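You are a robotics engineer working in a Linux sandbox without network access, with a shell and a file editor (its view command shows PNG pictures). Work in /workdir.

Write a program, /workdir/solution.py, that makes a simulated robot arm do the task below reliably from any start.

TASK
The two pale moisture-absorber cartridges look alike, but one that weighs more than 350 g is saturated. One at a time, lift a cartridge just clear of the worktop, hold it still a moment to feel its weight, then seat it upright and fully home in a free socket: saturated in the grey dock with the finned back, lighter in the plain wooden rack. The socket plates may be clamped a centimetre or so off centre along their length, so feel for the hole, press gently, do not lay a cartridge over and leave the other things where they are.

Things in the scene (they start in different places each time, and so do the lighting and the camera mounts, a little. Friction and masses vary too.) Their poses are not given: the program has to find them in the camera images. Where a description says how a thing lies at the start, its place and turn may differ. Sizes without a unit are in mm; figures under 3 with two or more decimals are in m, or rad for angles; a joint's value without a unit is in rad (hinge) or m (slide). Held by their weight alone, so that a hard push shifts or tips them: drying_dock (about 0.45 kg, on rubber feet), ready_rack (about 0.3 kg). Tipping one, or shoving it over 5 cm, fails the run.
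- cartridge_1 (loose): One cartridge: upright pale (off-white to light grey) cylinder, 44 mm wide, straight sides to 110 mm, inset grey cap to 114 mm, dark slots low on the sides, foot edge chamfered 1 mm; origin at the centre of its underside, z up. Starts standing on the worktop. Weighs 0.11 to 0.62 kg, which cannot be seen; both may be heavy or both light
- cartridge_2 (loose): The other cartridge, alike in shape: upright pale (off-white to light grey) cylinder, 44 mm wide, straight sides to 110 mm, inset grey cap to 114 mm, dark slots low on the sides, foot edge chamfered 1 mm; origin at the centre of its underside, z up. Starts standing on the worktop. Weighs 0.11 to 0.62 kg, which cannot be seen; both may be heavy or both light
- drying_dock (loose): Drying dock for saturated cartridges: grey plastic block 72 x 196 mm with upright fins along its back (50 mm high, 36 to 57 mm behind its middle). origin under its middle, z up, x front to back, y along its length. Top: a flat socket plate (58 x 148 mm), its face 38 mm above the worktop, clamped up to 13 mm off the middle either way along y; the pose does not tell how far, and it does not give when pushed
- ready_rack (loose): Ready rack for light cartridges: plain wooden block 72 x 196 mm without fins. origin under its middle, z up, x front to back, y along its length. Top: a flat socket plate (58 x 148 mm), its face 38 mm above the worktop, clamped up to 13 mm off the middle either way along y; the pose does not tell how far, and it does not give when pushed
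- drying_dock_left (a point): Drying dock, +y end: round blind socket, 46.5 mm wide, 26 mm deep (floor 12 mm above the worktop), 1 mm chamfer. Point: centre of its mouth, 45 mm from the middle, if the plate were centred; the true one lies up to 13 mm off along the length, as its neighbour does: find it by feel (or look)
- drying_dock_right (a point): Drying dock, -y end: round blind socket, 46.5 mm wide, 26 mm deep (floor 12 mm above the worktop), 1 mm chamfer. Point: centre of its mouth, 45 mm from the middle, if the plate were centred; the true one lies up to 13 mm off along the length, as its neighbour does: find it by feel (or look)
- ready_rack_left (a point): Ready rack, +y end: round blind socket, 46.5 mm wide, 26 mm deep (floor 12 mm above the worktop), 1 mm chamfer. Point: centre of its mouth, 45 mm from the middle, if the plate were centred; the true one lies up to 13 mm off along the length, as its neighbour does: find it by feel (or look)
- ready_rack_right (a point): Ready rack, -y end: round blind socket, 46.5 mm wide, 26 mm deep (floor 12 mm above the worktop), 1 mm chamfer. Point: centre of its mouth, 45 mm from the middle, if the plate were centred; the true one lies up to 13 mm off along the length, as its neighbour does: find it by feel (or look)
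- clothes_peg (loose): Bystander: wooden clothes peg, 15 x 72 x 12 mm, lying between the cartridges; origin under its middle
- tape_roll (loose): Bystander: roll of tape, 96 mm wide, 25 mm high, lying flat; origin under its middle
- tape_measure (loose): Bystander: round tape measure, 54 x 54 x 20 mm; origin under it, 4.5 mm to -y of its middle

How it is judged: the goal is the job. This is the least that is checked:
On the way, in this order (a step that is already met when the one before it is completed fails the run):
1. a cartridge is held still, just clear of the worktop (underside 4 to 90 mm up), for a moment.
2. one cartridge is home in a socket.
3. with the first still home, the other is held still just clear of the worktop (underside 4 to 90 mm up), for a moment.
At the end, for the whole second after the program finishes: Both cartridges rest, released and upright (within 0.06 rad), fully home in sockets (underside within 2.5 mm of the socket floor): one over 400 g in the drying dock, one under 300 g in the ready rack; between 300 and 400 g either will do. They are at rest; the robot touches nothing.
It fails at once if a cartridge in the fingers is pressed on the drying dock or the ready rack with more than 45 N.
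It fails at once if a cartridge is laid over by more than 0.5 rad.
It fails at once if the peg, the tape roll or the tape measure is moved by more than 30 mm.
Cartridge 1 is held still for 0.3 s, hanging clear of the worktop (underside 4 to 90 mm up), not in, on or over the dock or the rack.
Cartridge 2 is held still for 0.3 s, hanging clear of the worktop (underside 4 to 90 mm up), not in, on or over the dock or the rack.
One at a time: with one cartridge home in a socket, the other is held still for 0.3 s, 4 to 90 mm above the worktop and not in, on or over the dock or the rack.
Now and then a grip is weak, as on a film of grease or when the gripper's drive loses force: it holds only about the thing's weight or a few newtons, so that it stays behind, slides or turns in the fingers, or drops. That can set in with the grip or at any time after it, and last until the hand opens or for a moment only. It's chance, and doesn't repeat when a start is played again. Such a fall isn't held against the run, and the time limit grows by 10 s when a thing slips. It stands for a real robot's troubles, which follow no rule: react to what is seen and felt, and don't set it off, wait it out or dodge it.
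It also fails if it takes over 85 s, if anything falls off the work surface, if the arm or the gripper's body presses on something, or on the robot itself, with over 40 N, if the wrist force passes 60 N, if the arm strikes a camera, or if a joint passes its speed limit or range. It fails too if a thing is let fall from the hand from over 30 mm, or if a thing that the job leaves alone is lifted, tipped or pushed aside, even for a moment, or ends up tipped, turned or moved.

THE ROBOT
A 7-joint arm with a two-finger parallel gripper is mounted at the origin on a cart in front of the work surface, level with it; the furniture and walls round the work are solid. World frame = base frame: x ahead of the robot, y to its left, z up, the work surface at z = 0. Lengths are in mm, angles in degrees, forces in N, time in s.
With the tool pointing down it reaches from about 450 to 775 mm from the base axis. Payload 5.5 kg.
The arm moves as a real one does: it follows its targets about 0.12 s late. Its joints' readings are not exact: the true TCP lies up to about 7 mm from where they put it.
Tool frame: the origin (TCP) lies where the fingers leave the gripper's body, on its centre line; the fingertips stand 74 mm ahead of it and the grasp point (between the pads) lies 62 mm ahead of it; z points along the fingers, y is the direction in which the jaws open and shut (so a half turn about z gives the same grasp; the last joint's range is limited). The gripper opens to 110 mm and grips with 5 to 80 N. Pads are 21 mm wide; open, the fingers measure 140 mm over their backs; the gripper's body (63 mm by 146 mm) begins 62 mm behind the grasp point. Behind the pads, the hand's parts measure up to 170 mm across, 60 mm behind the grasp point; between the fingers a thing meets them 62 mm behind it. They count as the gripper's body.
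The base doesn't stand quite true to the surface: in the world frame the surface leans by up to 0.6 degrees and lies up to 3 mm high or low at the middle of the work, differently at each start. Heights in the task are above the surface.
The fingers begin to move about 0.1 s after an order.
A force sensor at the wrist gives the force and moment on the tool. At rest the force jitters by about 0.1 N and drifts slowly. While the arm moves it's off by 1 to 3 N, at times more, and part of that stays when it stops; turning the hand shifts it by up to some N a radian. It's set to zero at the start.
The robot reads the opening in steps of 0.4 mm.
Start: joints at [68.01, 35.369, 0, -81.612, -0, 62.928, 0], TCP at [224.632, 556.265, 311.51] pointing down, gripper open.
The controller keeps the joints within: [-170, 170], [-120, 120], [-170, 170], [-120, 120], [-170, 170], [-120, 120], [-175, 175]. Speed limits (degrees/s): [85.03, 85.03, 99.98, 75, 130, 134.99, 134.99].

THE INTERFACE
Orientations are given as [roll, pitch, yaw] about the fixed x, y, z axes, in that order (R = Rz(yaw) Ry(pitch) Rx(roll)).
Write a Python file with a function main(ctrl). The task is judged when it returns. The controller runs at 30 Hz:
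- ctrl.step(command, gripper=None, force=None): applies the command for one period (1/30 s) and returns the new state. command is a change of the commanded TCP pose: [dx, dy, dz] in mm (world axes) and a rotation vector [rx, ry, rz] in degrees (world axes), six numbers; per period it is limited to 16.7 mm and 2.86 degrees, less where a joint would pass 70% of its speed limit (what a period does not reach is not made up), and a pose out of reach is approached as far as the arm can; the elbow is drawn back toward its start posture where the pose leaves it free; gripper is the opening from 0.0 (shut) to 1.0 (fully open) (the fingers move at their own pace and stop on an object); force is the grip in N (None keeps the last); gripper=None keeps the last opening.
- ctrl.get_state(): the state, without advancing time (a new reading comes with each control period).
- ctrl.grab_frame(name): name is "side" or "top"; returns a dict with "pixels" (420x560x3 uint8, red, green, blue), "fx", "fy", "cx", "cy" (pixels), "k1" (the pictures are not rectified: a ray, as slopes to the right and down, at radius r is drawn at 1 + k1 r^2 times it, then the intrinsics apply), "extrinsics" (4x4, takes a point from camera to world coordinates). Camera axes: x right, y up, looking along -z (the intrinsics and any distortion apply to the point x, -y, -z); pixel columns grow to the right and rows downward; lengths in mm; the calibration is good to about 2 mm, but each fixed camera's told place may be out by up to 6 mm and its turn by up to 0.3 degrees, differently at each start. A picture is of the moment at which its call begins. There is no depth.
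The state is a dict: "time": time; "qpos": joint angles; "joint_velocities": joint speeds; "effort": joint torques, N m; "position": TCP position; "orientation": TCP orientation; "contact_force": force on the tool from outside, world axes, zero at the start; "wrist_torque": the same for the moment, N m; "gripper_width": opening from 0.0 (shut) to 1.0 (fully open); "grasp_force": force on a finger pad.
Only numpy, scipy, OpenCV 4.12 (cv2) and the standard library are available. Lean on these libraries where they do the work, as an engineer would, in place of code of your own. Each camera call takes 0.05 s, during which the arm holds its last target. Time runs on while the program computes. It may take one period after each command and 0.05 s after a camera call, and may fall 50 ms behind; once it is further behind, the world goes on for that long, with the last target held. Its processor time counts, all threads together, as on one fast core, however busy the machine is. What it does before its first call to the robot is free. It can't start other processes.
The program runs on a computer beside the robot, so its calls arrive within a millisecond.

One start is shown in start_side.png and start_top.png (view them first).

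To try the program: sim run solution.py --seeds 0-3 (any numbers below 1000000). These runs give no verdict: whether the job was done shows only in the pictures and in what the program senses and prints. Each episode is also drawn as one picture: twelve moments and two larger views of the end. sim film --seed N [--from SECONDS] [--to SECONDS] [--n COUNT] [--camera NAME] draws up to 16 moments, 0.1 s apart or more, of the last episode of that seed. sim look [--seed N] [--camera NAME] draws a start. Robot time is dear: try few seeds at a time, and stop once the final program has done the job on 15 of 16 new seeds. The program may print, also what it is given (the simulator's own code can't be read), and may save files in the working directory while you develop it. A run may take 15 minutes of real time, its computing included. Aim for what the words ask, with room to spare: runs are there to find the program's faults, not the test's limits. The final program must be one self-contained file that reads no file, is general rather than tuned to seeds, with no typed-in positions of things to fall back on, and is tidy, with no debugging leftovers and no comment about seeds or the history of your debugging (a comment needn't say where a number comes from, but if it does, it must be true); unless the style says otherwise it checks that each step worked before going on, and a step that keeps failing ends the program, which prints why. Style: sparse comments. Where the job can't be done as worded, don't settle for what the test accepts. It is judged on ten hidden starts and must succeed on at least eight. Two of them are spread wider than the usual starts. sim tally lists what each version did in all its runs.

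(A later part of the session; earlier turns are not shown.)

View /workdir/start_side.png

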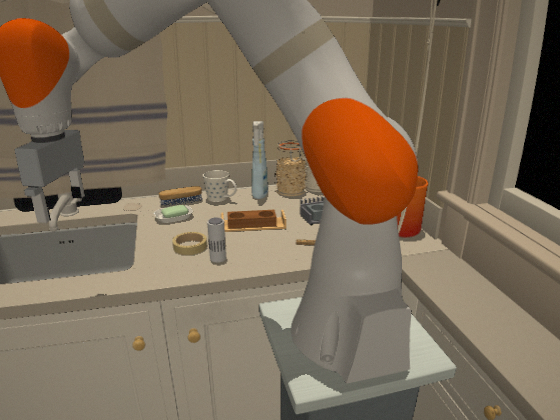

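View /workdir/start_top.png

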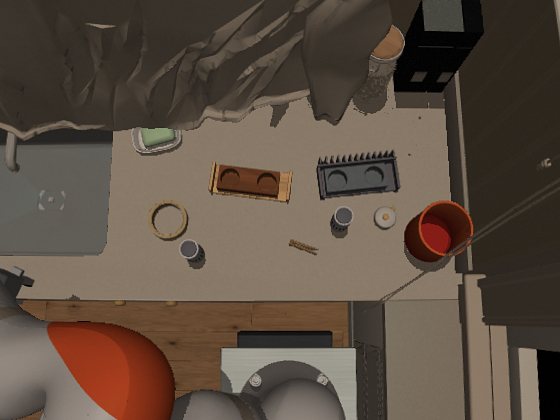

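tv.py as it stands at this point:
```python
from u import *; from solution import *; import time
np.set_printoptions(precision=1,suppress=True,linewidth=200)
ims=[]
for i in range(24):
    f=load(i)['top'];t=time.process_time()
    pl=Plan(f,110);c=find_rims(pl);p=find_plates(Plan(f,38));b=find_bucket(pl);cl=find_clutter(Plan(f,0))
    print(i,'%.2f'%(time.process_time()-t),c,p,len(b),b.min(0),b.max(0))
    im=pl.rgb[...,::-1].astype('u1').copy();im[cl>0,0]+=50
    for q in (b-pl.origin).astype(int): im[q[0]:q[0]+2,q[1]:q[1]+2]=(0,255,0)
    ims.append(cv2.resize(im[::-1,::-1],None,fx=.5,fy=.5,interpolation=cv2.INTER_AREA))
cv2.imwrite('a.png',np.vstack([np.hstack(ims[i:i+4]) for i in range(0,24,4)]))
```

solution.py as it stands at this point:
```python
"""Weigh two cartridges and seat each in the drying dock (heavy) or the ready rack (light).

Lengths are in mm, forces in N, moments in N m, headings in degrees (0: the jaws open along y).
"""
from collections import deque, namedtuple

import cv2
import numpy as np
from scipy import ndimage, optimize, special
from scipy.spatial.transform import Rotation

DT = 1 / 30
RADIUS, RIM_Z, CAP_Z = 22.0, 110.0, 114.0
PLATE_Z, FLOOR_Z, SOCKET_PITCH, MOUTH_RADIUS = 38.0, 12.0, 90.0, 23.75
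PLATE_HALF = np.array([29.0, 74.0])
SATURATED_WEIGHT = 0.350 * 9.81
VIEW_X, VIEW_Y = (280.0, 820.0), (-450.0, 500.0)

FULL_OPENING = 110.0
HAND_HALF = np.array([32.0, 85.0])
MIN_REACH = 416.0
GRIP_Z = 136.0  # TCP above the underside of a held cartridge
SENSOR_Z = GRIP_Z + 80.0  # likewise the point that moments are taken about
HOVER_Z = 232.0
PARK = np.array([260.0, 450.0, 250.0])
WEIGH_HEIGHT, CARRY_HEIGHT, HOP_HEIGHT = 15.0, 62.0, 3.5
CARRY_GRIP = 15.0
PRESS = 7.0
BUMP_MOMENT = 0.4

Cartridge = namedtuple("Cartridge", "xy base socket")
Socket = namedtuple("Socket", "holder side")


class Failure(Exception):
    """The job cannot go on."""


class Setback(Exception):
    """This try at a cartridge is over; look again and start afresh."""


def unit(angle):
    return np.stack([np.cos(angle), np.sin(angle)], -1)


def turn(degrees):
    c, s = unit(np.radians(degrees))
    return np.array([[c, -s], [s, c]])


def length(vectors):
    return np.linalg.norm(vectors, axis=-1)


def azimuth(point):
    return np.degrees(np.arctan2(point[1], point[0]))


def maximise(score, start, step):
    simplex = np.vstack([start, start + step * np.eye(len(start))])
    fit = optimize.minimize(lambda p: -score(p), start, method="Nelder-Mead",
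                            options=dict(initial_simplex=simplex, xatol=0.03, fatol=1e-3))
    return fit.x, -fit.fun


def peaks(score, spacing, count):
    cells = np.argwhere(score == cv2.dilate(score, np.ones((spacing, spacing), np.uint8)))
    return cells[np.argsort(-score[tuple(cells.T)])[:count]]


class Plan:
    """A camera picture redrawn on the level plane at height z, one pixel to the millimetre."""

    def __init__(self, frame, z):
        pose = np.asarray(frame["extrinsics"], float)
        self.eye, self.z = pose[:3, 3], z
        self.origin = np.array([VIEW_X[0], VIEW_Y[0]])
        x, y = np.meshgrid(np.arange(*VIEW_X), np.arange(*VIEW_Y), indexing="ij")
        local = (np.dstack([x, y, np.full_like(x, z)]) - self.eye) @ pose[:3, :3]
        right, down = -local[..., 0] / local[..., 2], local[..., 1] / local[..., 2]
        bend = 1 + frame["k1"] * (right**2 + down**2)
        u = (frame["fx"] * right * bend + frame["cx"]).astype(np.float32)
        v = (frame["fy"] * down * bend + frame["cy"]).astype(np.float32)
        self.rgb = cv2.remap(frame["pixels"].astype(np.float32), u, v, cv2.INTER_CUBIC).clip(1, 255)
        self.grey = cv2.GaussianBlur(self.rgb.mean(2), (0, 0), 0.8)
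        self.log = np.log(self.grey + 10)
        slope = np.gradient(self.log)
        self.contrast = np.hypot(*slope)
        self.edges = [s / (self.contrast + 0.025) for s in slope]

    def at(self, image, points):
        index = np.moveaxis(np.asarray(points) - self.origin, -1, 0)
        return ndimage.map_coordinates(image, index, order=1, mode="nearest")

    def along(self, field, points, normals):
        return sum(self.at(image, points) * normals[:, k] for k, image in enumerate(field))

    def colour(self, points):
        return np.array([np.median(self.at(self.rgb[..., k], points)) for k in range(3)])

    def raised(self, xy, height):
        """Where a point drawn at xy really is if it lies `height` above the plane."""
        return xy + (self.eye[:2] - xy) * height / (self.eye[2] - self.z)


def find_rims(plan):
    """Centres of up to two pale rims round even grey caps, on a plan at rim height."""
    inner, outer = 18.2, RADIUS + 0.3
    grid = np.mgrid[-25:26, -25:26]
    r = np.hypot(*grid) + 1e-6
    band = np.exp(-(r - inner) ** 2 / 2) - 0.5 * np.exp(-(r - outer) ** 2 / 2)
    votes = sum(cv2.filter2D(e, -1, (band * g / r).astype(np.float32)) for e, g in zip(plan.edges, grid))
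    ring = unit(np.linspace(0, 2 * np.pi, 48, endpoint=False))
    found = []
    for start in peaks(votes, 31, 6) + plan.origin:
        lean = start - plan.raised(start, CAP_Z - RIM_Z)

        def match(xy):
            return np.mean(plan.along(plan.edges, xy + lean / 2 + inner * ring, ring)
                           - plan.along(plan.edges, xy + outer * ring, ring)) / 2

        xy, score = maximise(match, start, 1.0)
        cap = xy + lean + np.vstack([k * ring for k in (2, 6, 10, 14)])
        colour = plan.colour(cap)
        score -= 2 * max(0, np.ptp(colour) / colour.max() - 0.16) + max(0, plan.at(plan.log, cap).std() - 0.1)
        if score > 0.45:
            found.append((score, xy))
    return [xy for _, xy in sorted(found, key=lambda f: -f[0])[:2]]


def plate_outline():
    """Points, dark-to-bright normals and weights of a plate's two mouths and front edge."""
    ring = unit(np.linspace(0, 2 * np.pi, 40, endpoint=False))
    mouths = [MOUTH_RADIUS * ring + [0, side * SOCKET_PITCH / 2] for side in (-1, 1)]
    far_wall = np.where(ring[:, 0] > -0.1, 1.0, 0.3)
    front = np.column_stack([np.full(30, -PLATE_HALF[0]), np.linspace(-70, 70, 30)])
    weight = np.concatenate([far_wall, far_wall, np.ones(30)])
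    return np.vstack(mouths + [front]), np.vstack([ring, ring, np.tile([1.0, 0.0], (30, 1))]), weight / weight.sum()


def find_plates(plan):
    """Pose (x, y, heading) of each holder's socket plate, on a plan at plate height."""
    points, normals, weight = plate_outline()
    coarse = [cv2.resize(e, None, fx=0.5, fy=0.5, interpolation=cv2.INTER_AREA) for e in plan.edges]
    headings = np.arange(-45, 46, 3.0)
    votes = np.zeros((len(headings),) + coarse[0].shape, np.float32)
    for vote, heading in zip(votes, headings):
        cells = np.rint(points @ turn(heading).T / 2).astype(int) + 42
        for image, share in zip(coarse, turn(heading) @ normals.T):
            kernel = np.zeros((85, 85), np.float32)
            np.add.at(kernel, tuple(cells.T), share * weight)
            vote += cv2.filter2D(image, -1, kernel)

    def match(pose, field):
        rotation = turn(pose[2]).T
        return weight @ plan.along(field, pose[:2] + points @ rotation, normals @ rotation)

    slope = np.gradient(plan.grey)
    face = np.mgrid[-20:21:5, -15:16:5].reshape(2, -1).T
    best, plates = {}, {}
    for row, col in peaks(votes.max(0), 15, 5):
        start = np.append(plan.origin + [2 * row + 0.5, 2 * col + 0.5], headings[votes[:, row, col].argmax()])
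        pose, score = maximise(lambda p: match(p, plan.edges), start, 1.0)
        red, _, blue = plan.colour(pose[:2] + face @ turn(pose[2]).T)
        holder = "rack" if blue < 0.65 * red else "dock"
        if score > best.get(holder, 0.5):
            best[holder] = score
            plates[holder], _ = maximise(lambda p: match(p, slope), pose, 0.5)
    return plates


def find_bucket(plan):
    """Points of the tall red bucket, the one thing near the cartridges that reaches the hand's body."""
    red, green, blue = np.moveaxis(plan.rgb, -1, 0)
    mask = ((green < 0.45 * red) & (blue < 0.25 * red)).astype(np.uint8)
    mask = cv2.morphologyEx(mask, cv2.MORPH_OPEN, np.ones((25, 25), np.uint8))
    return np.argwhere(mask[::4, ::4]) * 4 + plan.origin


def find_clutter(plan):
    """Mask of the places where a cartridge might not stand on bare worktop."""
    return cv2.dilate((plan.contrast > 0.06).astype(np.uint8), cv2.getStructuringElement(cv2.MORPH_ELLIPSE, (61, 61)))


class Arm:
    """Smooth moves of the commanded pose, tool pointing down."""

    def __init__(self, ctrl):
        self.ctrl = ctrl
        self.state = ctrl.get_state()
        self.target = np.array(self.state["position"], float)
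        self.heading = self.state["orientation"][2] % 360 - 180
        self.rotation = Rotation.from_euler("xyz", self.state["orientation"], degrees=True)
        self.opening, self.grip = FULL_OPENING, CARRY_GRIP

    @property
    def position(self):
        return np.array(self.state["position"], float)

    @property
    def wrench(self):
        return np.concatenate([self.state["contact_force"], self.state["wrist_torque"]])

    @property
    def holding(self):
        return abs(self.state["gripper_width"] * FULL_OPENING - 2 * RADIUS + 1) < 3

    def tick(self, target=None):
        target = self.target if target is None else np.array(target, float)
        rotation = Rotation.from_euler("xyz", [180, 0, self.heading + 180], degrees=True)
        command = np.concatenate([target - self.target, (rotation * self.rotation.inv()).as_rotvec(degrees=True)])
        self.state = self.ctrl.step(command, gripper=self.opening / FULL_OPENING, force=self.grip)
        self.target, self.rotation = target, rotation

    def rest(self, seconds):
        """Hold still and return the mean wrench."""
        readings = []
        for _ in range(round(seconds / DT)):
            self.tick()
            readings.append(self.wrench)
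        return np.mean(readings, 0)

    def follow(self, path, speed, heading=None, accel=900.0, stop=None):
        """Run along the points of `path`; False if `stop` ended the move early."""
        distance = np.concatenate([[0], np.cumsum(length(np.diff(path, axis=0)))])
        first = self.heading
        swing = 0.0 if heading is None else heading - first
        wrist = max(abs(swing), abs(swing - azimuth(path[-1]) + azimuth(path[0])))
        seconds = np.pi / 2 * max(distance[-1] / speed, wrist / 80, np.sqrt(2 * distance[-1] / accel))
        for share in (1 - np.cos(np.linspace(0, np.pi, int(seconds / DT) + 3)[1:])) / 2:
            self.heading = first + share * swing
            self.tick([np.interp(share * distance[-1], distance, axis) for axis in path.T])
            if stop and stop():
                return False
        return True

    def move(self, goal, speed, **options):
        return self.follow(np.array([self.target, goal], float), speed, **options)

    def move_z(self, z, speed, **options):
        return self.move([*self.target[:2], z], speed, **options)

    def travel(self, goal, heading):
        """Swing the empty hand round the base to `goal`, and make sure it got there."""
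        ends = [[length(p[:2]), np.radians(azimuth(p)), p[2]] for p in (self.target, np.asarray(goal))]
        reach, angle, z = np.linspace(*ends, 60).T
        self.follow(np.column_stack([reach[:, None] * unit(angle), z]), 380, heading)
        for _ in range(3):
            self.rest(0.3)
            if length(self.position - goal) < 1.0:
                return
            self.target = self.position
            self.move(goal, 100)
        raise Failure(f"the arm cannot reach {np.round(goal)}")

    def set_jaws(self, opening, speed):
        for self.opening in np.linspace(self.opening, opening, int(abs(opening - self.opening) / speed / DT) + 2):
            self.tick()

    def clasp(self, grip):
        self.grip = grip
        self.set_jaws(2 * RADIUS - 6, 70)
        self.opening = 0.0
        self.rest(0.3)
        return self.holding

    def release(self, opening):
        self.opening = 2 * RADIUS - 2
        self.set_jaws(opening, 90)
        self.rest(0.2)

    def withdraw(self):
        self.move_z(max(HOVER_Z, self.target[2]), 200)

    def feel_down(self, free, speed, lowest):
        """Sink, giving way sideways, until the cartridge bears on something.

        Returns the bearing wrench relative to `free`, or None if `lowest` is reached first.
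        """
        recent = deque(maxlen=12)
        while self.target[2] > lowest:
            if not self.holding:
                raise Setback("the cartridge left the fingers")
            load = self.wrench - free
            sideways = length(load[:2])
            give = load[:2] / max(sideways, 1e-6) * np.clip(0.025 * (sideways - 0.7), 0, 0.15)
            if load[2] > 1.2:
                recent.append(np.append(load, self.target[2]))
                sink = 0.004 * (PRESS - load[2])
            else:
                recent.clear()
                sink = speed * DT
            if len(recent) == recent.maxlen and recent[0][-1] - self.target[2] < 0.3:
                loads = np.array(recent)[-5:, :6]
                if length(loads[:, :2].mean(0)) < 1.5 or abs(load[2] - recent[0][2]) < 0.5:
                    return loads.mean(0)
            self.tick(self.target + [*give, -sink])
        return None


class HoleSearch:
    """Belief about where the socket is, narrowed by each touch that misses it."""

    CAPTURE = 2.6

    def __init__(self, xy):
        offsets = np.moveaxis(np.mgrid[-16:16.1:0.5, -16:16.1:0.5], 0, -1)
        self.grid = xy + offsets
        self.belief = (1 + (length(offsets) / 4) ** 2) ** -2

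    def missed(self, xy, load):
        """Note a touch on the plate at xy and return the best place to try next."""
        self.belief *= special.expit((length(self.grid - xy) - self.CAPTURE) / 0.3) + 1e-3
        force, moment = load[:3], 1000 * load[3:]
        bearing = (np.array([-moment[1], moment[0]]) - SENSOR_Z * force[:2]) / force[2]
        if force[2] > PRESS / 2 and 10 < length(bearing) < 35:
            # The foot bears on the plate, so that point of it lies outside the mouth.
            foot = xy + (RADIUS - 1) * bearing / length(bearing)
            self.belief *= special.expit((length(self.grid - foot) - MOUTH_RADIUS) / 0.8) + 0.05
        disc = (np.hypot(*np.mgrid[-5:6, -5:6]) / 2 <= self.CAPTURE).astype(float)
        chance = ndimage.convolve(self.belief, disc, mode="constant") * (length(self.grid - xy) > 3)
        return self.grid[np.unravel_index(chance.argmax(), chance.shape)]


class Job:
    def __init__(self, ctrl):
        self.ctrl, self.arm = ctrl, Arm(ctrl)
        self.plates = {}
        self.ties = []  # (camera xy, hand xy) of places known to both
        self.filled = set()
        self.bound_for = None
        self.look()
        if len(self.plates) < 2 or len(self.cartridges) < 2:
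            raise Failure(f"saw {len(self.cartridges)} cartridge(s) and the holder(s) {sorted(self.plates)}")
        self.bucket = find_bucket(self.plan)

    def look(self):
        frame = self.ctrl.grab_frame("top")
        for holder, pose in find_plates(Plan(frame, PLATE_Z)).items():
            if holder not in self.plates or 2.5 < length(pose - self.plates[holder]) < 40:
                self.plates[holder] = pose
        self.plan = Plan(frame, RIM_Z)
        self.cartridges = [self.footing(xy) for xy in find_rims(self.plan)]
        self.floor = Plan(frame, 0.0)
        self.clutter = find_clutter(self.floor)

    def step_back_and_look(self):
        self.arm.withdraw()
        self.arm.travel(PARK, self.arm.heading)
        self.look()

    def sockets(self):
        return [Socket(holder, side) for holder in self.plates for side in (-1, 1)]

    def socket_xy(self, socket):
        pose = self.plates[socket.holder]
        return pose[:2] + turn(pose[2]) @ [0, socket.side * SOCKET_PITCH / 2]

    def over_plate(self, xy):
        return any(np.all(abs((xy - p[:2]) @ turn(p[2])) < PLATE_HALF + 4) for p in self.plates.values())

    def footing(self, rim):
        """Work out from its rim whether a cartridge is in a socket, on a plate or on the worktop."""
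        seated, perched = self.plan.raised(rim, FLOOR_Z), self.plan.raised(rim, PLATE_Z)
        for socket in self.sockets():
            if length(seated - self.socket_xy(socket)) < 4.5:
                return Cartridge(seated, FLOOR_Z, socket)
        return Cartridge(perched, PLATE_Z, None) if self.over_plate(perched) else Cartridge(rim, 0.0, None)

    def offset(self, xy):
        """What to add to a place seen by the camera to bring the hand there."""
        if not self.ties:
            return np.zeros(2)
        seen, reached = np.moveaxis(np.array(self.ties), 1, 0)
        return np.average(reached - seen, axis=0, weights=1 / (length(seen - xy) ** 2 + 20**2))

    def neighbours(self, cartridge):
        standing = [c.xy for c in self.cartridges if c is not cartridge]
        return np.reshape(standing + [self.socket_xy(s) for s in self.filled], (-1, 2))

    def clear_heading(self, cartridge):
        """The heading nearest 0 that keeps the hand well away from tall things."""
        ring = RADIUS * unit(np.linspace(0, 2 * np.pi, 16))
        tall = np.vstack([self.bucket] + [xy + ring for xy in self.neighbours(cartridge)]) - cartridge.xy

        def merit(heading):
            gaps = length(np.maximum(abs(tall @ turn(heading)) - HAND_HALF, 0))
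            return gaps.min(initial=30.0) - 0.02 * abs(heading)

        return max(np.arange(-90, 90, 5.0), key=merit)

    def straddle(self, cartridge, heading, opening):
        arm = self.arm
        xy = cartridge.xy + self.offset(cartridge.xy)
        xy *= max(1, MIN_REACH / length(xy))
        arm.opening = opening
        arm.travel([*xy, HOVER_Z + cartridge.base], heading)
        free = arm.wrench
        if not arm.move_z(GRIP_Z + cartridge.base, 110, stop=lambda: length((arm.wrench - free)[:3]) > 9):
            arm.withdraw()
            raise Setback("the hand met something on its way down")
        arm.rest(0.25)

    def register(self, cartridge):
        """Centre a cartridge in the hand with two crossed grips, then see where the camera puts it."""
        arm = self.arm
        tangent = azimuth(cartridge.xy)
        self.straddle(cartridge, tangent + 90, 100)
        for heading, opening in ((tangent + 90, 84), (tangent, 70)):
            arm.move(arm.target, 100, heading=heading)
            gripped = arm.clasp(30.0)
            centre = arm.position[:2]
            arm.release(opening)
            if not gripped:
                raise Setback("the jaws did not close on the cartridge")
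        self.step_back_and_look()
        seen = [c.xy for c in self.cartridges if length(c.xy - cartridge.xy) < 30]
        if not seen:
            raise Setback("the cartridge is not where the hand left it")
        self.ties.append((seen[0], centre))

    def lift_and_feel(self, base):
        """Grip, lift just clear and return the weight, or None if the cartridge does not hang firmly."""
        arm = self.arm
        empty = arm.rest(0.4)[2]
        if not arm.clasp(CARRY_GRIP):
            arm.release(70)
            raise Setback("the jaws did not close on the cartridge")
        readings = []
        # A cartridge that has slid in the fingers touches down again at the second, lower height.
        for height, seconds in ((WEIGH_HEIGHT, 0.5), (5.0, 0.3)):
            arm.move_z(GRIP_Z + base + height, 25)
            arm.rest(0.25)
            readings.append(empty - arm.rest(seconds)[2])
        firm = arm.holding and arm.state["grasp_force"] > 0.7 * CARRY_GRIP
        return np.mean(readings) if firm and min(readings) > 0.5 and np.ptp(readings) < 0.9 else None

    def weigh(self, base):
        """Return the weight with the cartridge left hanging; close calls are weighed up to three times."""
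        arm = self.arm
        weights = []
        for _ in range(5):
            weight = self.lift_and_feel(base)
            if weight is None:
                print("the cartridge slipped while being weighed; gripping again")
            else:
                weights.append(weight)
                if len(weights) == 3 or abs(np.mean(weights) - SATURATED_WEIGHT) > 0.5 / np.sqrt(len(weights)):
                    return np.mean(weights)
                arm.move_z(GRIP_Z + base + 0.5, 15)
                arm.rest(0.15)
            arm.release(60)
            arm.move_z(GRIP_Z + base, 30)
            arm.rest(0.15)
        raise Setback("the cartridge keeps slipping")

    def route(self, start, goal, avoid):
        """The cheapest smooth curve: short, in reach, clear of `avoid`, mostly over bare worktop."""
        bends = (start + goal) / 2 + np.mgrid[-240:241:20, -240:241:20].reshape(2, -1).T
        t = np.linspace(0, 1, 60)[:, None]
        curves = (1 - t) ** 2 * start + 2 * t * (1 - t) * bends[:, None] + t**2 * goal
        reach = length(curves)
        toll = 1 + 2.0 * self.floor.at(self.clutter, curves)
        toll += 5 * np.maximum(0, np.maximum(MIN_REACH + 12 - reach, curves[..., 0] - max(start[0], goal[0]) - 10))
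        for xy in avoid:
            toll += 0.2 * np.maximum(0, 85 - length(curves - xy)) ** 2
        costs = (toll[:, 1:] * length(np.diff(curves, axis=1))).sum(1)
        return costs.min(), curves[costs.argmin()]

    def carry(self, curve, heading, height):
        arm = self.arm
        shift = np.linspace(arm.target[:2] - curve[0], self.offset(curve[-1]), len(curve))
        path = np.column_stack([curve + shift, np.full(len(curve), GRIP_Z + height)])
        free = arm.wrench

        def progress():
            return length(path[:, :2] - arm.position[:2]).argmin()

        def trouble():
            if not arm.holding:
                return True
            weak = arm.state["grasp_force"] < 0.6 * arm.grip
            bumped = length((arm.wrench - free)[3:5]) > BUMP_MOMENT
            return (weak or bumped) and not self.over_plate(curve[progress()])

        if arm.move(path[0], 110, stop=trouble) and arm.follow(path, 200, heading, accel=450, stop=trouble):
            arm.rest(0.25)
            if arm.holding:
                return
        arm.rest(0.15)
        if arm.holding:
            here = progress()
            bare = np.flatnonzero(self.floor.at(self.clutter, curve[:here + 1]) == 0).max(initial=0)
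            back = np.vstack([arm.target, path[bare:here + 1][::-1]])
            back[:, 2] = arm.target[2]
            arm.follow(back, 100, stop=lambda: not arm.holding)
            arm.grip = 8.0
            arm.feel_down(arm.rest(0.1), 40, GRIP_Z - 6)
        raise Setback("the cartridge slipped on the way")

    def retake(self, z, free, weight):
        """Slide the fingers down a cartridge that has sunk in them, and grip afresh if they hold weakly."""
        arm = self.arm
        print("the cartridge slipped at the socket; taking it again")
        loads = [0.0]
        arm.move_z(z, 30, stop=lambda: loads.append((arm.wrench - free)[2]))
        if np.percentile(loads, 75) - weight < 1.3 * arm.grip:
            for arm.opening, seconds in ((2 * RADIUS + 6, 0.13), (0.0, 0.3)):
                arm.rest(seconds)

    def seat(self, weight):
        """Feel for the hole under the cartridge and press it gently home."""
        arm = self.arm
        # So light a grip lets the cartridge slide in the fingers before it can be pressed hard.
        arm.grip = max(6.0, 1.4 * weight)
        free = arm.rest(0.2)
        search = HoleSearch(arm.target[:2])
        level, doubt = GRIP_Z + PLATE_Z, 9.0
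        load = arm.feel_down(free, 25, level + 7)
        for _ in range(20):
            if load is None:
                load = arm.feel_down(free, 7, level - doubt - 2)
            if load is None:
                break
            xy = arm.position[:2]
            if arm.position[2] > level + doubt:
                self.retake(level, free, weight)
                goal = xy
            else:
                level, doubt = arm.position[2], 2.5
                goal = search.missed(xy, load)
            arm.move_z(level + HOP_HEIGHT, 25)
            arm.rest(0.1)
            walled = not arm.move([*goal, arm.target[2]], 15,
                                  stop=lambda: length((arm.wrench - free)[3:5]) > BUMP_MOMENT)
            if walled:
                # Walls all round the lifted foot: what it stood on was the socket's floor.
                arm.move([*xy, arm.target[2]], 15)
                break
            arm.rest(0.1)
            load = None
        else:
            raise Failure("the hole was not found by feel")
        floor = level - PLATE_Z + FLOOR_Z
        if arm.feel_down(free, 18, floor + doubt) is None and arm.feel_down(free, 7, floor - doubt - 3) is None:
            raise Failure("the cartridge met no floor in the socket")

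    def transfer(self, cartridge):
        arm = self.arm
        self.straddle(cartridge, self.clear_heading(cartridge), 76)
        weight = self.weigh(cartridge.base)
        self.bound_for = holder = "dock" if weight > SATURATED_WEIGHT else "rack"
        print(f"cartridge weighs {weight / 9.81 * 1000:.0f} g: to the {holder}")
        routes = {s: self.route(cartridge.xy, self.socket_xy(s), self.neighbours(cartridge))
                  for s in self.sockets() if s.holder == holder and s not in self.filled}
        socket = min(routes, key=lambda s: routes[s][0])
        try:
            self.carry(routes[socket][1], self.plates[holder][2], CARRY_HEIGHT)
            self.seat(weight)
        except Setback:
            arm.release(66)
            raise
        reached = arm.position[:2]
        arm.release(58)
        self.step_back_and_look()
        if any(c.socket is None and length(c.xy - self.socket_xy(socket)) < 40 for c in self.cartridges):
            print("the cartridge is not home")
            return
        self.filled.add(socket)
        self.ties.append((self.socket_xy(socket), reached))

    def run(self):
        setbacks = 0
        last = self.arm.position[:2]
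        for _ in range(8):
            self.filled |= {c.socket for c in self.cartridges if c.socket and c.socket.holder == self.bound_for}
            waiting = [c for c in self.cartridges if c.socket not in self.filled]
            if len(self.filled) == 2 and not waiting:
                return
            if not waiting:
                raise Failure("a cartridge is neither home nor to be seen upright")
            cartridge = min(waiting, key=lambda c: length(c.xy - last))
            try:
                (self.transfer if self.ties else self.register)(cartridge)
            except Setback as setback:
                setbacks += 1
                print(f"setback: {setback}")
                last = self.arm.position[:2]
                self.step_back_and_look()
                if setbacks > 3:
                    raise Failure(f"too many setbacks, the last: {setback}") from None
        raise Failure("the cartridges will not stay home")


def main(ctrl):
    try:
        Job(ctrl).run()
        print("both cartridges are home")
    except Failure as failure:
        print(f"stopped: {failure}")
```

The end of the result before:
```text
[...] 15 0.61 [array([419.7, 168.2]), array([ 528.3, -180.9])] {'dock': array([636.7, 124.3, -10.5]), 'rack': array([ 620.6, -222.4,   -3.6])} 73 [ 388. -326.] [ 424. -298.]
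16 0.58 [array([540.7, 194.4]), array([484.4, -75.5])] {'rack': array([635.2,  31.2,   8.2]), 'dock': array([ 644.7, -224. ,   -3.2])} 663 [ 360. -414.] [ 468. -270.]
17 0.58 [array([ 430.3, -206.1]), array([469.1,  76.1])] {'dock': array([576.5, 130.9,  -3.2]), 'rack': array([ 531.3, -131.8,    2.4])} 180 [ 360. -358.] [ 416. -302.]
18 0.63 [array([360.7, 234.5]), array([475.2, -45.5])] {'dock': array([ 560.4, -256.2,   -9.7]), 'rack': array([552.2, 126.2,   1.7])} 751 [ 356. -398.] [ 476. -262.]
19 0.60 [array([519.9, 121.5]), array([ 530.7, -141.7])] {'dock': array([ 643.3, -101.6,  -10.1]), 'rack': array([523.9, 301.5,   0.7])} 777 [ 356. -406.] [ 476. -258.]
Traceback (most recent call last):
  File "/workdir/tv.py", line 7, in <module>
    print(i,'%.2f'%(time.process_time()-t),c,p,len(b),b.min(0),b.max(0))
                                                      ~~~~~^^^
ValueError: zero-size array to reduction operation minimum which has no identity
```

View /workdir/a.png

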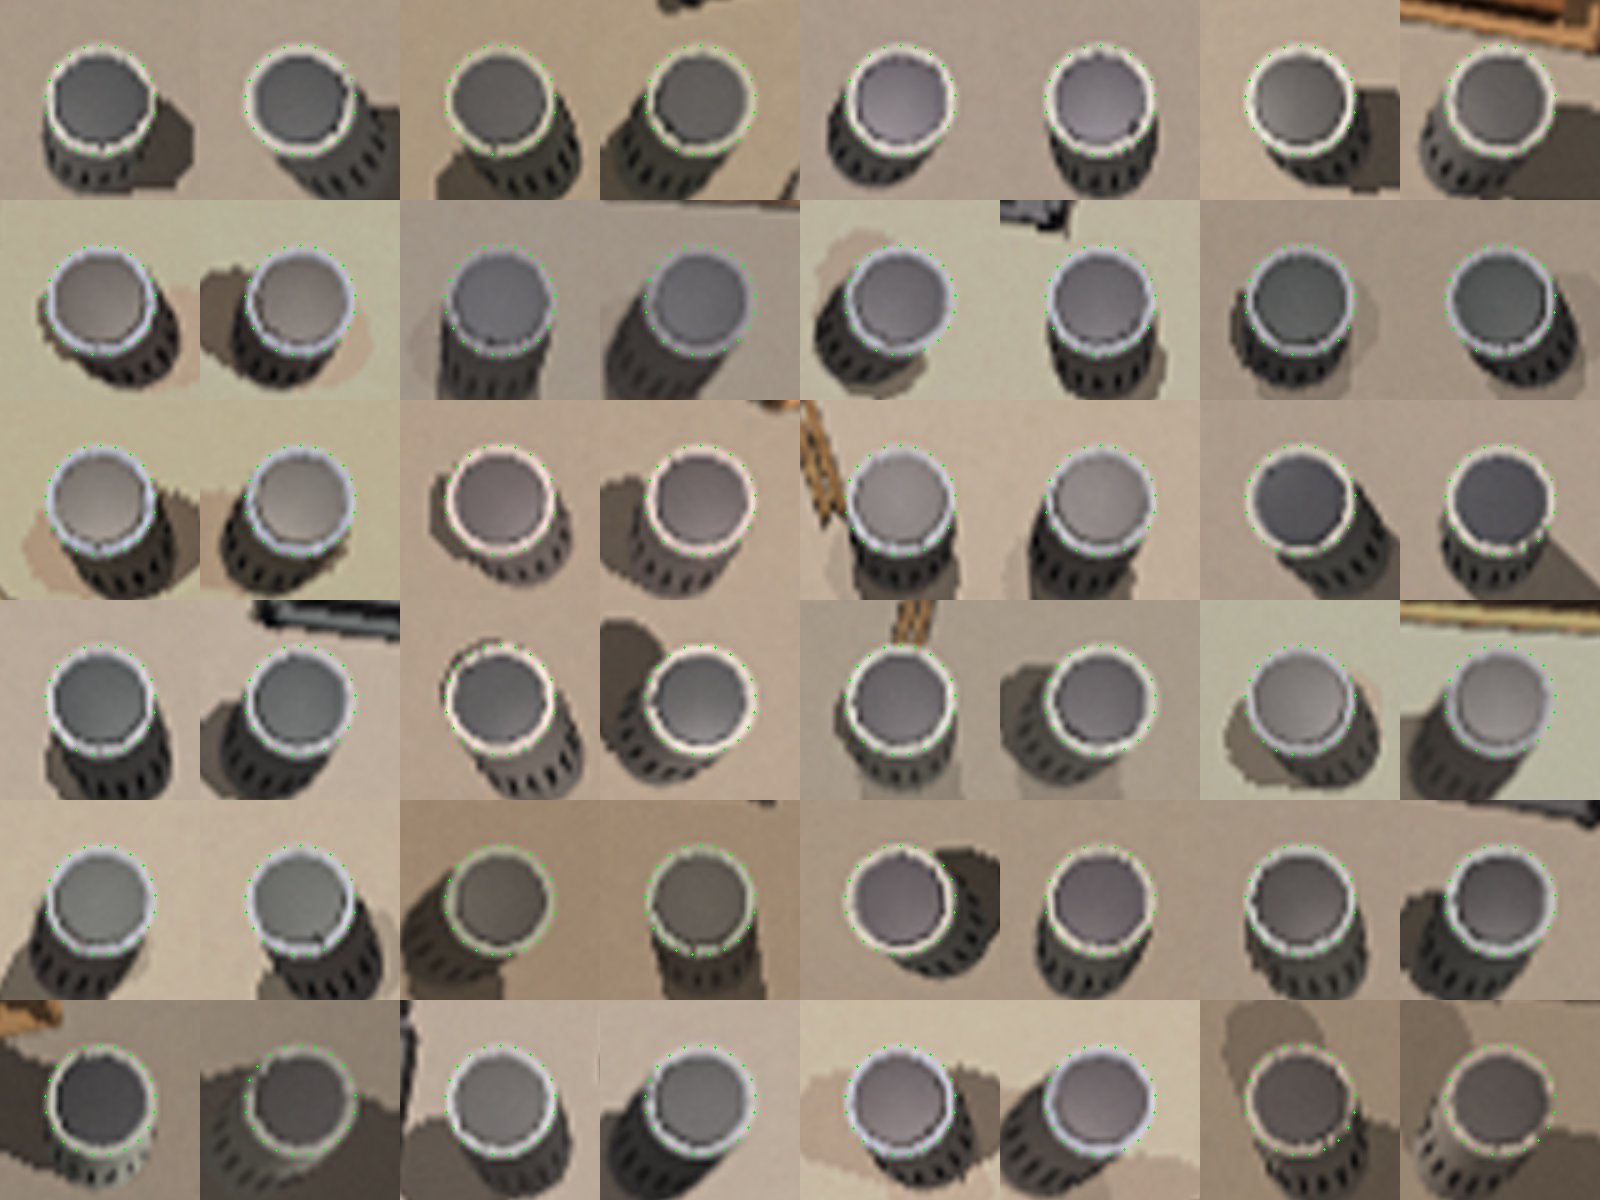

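```bash
cd /workdir; python3 - <<'E'
s=open('solution.py').read()
a=s.index("    red, green, blue = np.moveaxis(plan.rgb");b=s.index("def find_clutter")
s=s[:a]+'''    red, green, _ = np.moveaxis(plan.rgb[::4, ::4], -1, 0)
    mask = ndimage.binary_fill_holes(green < 0.62 * red).astype(np.uint8)
    wider_than_rack = cv2.getStructuringElement(cv2.MORPH_ELLIPSE, (23, 23))
    return 4 * np.argwhere(cv2.morphologyEx(mask, cv2.MORPH_OPEN, wider_than_rack)) + plan.origin


'''+s[b:]
open('solution.py','w').write(s)
E
python3 tv.py | awk '{print $1,$(NF-6),$(NF-5),$(NF-4),$(NF-3),$(NF-2),$(NF-1),$NF}'
```

View /workdir/a.png

```text
0 993 [ 348. -418.] [ 480. -262.]
1 1006 [ 340. -410.] [ 476. -254.]
2 971 [ 344. -422.] [ 476. -266.]
3 964 [ 348. -414.] [ 484. -262.]
4 936 [ 340. -410.] [ 476. -262.]
5 939 [ 348. -418.] [ 480. -266.]
6 968 [ 340. -414.] [ 472. -258.]
7 992 [ 348. -418.] [ 480. -262.]
8 971 [ 344. -418.] [ 476. -262.]
9 964 [ 344. -414.] [ 480. -262.]
10 928 [ 352. -410.] [ 484. -262.]
11 977 [ 336. -418.] [ 472. -262.]
12 948 [ 344. -410.] [ 476. -258.]
13 974 [ 344. -410.] [ 480. -254.]
14 972 [ 348. -414.] [ 484. -262.]
15 687 [ 364. -410.] [ 476. -290.]
16 956 [ 340. -422.] [ 476. -270.]
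17 985 [ 340. -414.] [ 472. -258.]
18 924 [ 344. -406.] [ 480. -258.]
19 944 [ 348. -406.] [ 480. -254.]
20 995 [ 344. -426.] [ 476. -270.]
21 976 [ 352. -414.] [ 484. -258.]
22 961 [ 344. -418.] [ 476. -266.]
23 985 [ 344. -422.] [ 480. -266.]
```

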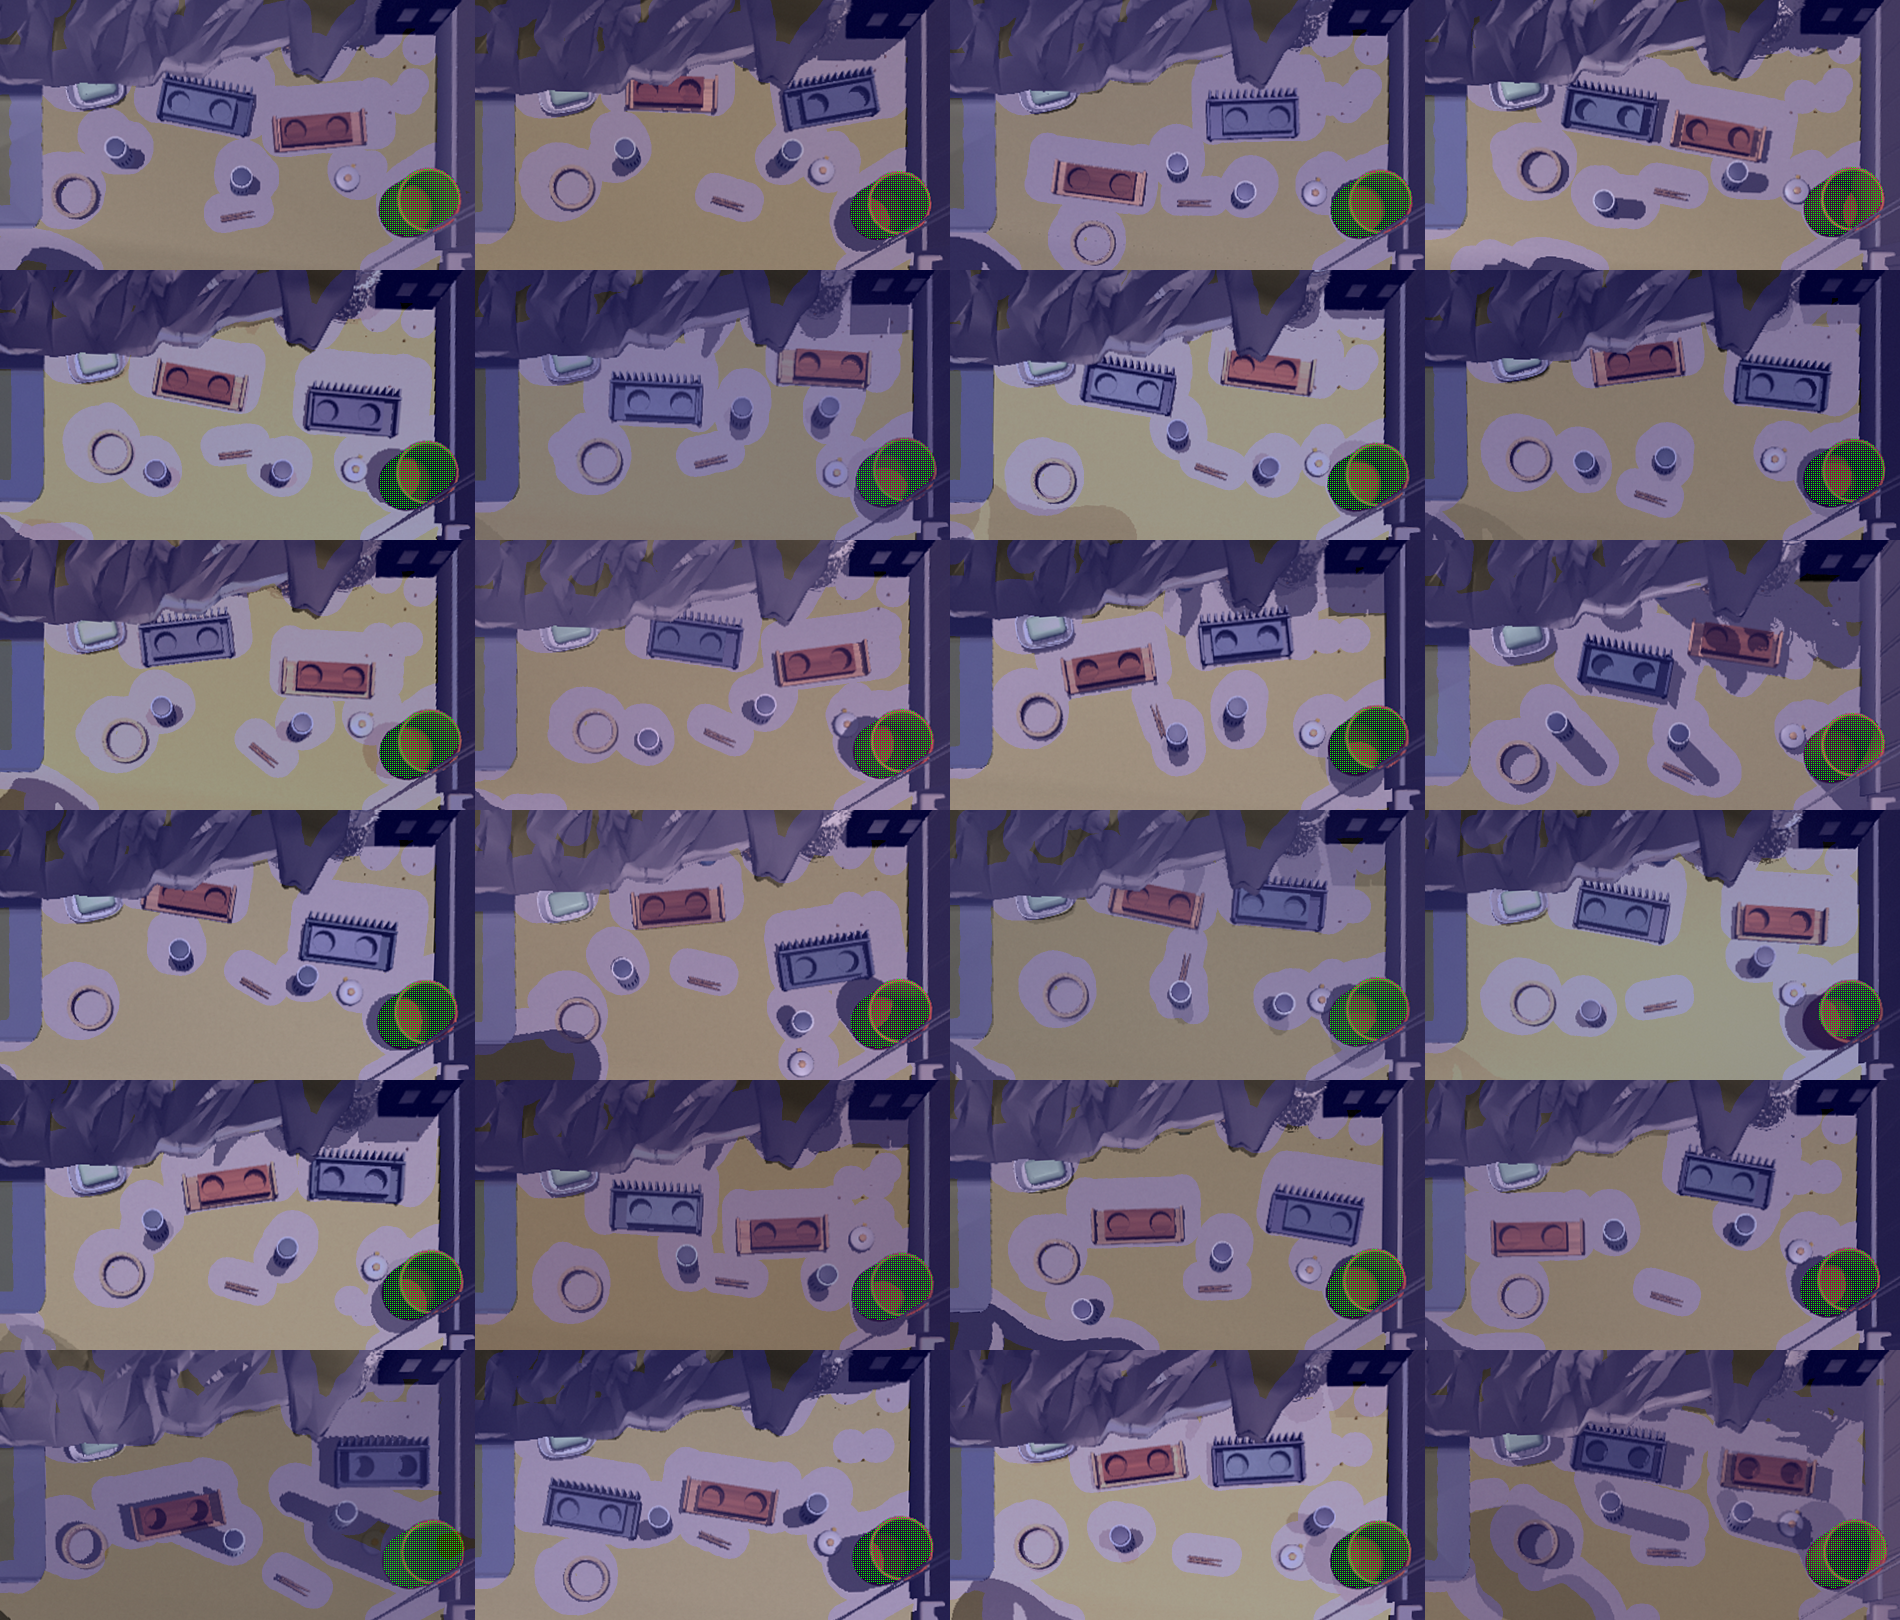

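```bash
cd /workdir; cat > r.sh <<'E'
cat solution.py dbg.txt $2 logw.txt > dev.py; sim run dev.py --seeds $1 | sed 's/array//g; s/np.float64//g'
E
bash r.sh 0-3
```

```text
seed 0: ran (83.87 s, 2.27 s of it while the program computed)
  peaks (forces smoothed over 0.04 s; joint_speed as a share of its limit): {'wrist_N': 36.19, 'joint_speed': 0.54}
  printed:
      t0.7 look [(([465.8,  16.3]), 0.0, None), (([524.7, 268.5]), 0.0, None)] off []
      t13.1 look [(([465.8,  16.3]), 0.0, None), (([530.7, 263.2]), 0.0, None)] off []
      t20.8 w 3.602460617257955
      t26.2 w 3.154180466618784
      t31.6 w None
    the cartridge slipped while being weighed; gripping again
      t36.6 w 2.7453749012682835
    cartridge weighs 323 g: to the rack
      t40.7 carried [576.3 -99. ]
       miss [ 0.4 -0.2] [ 1.2 -0.8  9.1] bearing [-16.9  31.4] next [-2.5  1.5]
       miss [-2.2  1.2] [ 0.6 -1.4 10.8] bearing [-11.4  30.4] next [ 0. -4.]
       miss [ 0.3 -3.9] [ 0.3  1.4 11.2] bearing [-6.1  8.1] next [ 5.5 -4. ]
       miss [ 5.6 -3.8] [-0.9  1.2 11. ] bearing [-1.9  1.8] next [ 2.5 -8. ]
       miss [ 2.4 -7.8] [-1.1  1.  10.9] bearing [-6.2  2.5] next [ 8.5 -0.5]
      t55.1 seated z 15.3 moved [ 8. -1.]
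      t60.0 look [(([ 578.2, -101.5]), 12.0, ('rack', ([ 1.9, -2.4]))), (([465.8,  16.3]), 0.0, None)] off [([-6.1,  5.2])]
      t68.3 w 1.168007344926992
    cartridge weighs 119 g: to the rack
      t71.6 carried [ 584.1 -188.7]
      t77.2 seated z 10.8 moved [-0.   0.1]
      t82.6 look [(([ 578.2, -101.5]), 12.0, ('rack', ([ 1.9, -2.5]))), (([ 583.6, -190.4]), 12.0, ('rack', ([-0.5, -1.7])))] off [([-6.1,  5.2]), ([1.9, 4.2])]
    both cartridges are home
    log /workdir/logs/008.pkl
seed 1: ran (78.9 s, 1.23 s of it while the program computed)
  peaks (forces smoothed over 0.04 s; joint_speed as a share of its limit): {'wrist_N': 10.97, 'joint_speed': 0.49}
  printed:
      t0.7 look [(([523.3, 199.7]), 0.0, None), (([ 519.7, -135.5]), 0.0, None)] off []
      t13.5 look [(([520.5, 200.4]), 0.0, None), (([ 519.7, -135.5]), 0.0, None)] off []
      t21.4 w 5.035531986001157
    cartridge weighs 513 g: to the dock
      t25.9 carried [ 631.4 -198.5]
       miss [ 0.1 -0.1] [-0.2 -0.  11. ] bearing [-4.6 20.5] next [ 1. -4.]
       miss [ 1.2 -3.9] [ 0.5  0.9 10.6] bearing [-5.7  8.6] next [ 6.  -5.5]
       miss [ 6.  -5.4] [-0.8  1.   9.3] bearing [11.1 -5. ] next [ 0.  -8.5]
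       miss [-0.  -8.2] [-0.9  1.1 11.4] bearing [ 6.4 -1.8] next [ -3.5 -11. ]
       miss [ -3.6 -10.8] [-1.4  0.7 10.9] bearing [10.7 -3. ] next [ -9.  -11.5]
       miss [ -9.1 -11.3] [-1.   0.8 11.8] bearing [ 1.5 -0.4] next [-13.5 -12.5]
       miss [-13.7 -12.3] [-1.3  0.4 12.2] bearing [5.4 1.7] next [-4.5 -4. ]
       miss [-4.4 -3.9] [-0.6  0.5 11.9] bearing [ 3.9 14.5] next [ -9.  -14.5]
       miss [ -9.2 -14.2] [-1.3  0.5 11.3] bearing [4.6 2.9] next [-7. -8.]
       miss [-7.  -7.9] [-1.   0.8 11.8] bearing [1.9 9.3] next [-12.5  -8.5]
       miss [-12.5  -8.4] [-1.2  0.6 13.8] bearing [-2.3 13.1] next [-13.5 -14.5]
       miss [-13.7 -14.3] [-1.6  0.7 12.8] bearing [7.6 1.1] next [ -6. -14.]
       miss [ -6.3 -13.9] [-1.4 -0.1 10.3] bearing [15.7  0.4] next [-13.5 -15.5]
       miss [-13.8 -15.3] [-1.3  0.4 11.7] bearing [ 4.4 -2.3] next [-14.  -11.5]
       miss [-14.2 -11.3] [-1.4  0.2 11.5] bearing [ 8.1 -1. ] next [-11. -14.]
       miss [-11.3 -13.8] [-1.4 -0.2 10.5] bearing [16.5  8. ] next [-15.5 -13.5]
       miss [-15.8 -13.4] [-1.4  0.2 11.9] bearing [4.5 7.2] next [-15.5  -8. ]
       miss [-15.5  -7.9] [-1.4  0.3 12.6] bearing [-0.1 16.9] next [-13.5 -15.5]
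       miss [-13.9 -15.3] [-1.4 -0.1 10.5] bearing [15.6  2.5] next [14.5 13.5]
       miss [13.9 13.4] [-1.1 -0.9  9.9] bearing [ 7.7 15.6] next [-15.5 -13.5]
    stopped: the hole was not found by feel
    log /workdir/logs/006.pkl
seed 2: ran (82.68 s, 2.21 s of it while the program computed)
  peaks (forces smoothed over 0.04 s; joint_speed as a share of its limit): {'wrist_N': 34.49, 'joint_speed': 0.5}
  printed:
      t0.7 look [(([418.7, 141.7]), 0.0, None), (([ 476.4, -125.6]), 0.0, None)] off []
      t13.4 look [(([422.8, 138.4]), 0.0, None), (([ 476.4, -125.6]), 0.0, None)] off []
      t21.2 w None
    the cartridge slipped while being weighed; gripping again
      t26.2 w 2.7228444926431195
    cartridge weighs 278 g: to the rack
      t29.3 carried [577.8 -48.4]
       miss [0.5 0. ] [1.6 0.2 8.7] bearing [-24.1 -16.2] next [3.5 3. ]
       miss [3.6 3. ] [-1.  -0.3  9.4] bearing [4.5 9.7] next [ 5. -2.]
       miss [ 4.8 -1.9] [-1.7  0.7 10.3] bearing [ -3.8 -16.2] next [-1.5  3.5]
       miss [-1.2  3.2] [ 0.6 -1.2 11.1] bearing [-13.4   5.2] next [8.  0.5]
       miss [7.5 0.4] [-1.4  0.1  9.1] bearing [8.7 3.8] next [12.5 -2. ]
       miss [12.1 -2.1] [-1.4 -0.  10.3] bearing [3.6 3.2] next [6. 6.]
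       miss [5.6 5.8] [-1.4 -0.1  9.9] bearing [ 7.2 -1.3] next [ 8.  -4.5]
       miss [ 7.4 -4.2] [-1.1  0.7  9. ] bearing [-1.  -4.1] next [14.5 -3. ]
       miss [14.3 -3.2] [-2.  -0.4 12.8] bearing [ 1.7 -2.8] next [3. 2.]
      t55.3 seated z 10.6 moved [2.6 1.8]
      t59.9 look [(([ 476.4, -125.6]), 0.0, None), (([578.2, -48. ]), 12.0, ('rack', ([0.4, 0.4])))] off [([-4.1,  3.3])]
      t69.0 w 2.300091173197311
    cartridge weighs 234 g: to the rack
      t71.1 carried [ 561.4 -136.9]
      t76.4 seated z 14.0 moved [ 0.  -0.4]
      t81.4 look [(([578.2, -48. ]), 12.0, ('rack', ([0.4, 0.3]))), (([ 561.8, -137.2]), 12.0, ('rack', ([ 0.4, -0.3])))] off [([-4.1,  3.3]), ([-1.5,  5.1])]
    both cartridges are home
    log /workdir/logs/007.pkl
seed 3: ran (78.13 s, 1.17 s of it while the program computed)
  peaks (forces smoothed over 0.04 s; joint_speed as a share of its limit): {'wrist_N': 13.73, 'joint_speed': 0.47}
  printed:
      t0.7 look [(([435.9, -91.4]), 0.0, None), (([492.9,  44.9]), 0.0, None)] off []
      t14.5 look [(([491.4,  35.5]), 0.0, None), (([435.9, -91.4]), 0.0, None)] off []
      t22.8 w 2.644393078461653
    cartridge weighs 270 g: to the rack
      t25.2 carried [463.8 165.3]
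       miss [-0.4  0.1] [-2.3  0.5 10.1] bearing [11.2  8.7] next [-3.5 -3. ]
       miss [-3.3 -2.8] [ 0.2  1.  11.7] bearing [-4.7 -9.5] next [-5.  2.]
       miss [-4.5  1.8] [ 1.2 -0.7  8.5] bearing [-15.6   9.5] next [ 2.5 -1.5]
       miss [ 1.8 -1.7] [-1.3  0.2  8.1] bearing [14.6 11.6] next [-0.5 -6. ]
       miss [-0.7 -5.8] [-1.6  0.8 13. ] bearing [-0.2  1.6] next [ 11.5 -13.5]
       miss [ 11.2 -14. ] [-1.2 -0.5  9.4] bearing [ 8.  20.2] next [-5. -7.]
       miss [-4.8 -6.9] [-0.5 -0.1 12.9] bearing [-1.4  1.9] next [-8.5  4. ]
       miss [-8.2  3.5] [ 0.2 -1.4 10.9] bearing [ 0.2 14.6] next [ -1.5 -10.5]
       miss [ -1.9 -10.3] [-1.3  0.5  9.8] bearing [6.4 3.7] next [ -7.5 -10. ]
       miss [-7.4 -9.9] [-1.2  0.2 13.9] bearing [-0.9  0.7] next [-6.5 -2.5]
       miss [-6.  -2.5] [ 1.2 -0.6 12.7] bearing [-6.2 -7.2] next [  1.5 -13. ]
       miss [  0.8 -13.1] [-1.4  0.2  8.3] bearing [15.  12.6] next [ -5. -14.]
       miss [ -5.4 -13.9] [-1.3 -0.  11.2] bearing [-2.6 -0.1] next [-9.  -6.5]
       miss [-8.8 -6.5] [ 0.1 -0.8 14. ] bearing [-2.5 -3.2] next [-11.5 -11.5]
       miss [-11.4 -11.6] [-0.7 -0.6 14.6] bearing [-3.8 -5.5] next [-9.5  0. ]
       miss [-9.1 -0.5] [ 0.9 -1.7  9.1] bearing [-7.1 16.1] next [ -9.5 -14.5]
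       miss [-10.  -14.3] [-1.4  0.3 10. ] bearing [7.2 1.7] next [-14.5 -13.5]
       miss [-14.5 -13.6] [-1.2 -0.8 14. ] bearing [-2.7 -1.4] next [ -2.  -14.5]
       miss [ -2.8 -14.5] [-1.4  0.5  7.3] bearing [18.8 11.9] next [-13.   -8.5]
       miss [-12.8  -8.6] [-0.3 -1.1 14.2] bearing [-5.7 -1. ] next [ -7.5 -14. ]
    stopped: the hole was not found by feel
    log /workdir/logs/005.pkl
seed 0 drawn, picture: /workdir/pics/film_33_0.png
seed 1 drawn, picture: /workdir/pics/film_33_1.png
seed 2 drawn, picture: /workdir/pics/film_33_2.png
seed 3 drawn, picture: /workdir/pics/film_33_3.png
4 run
```

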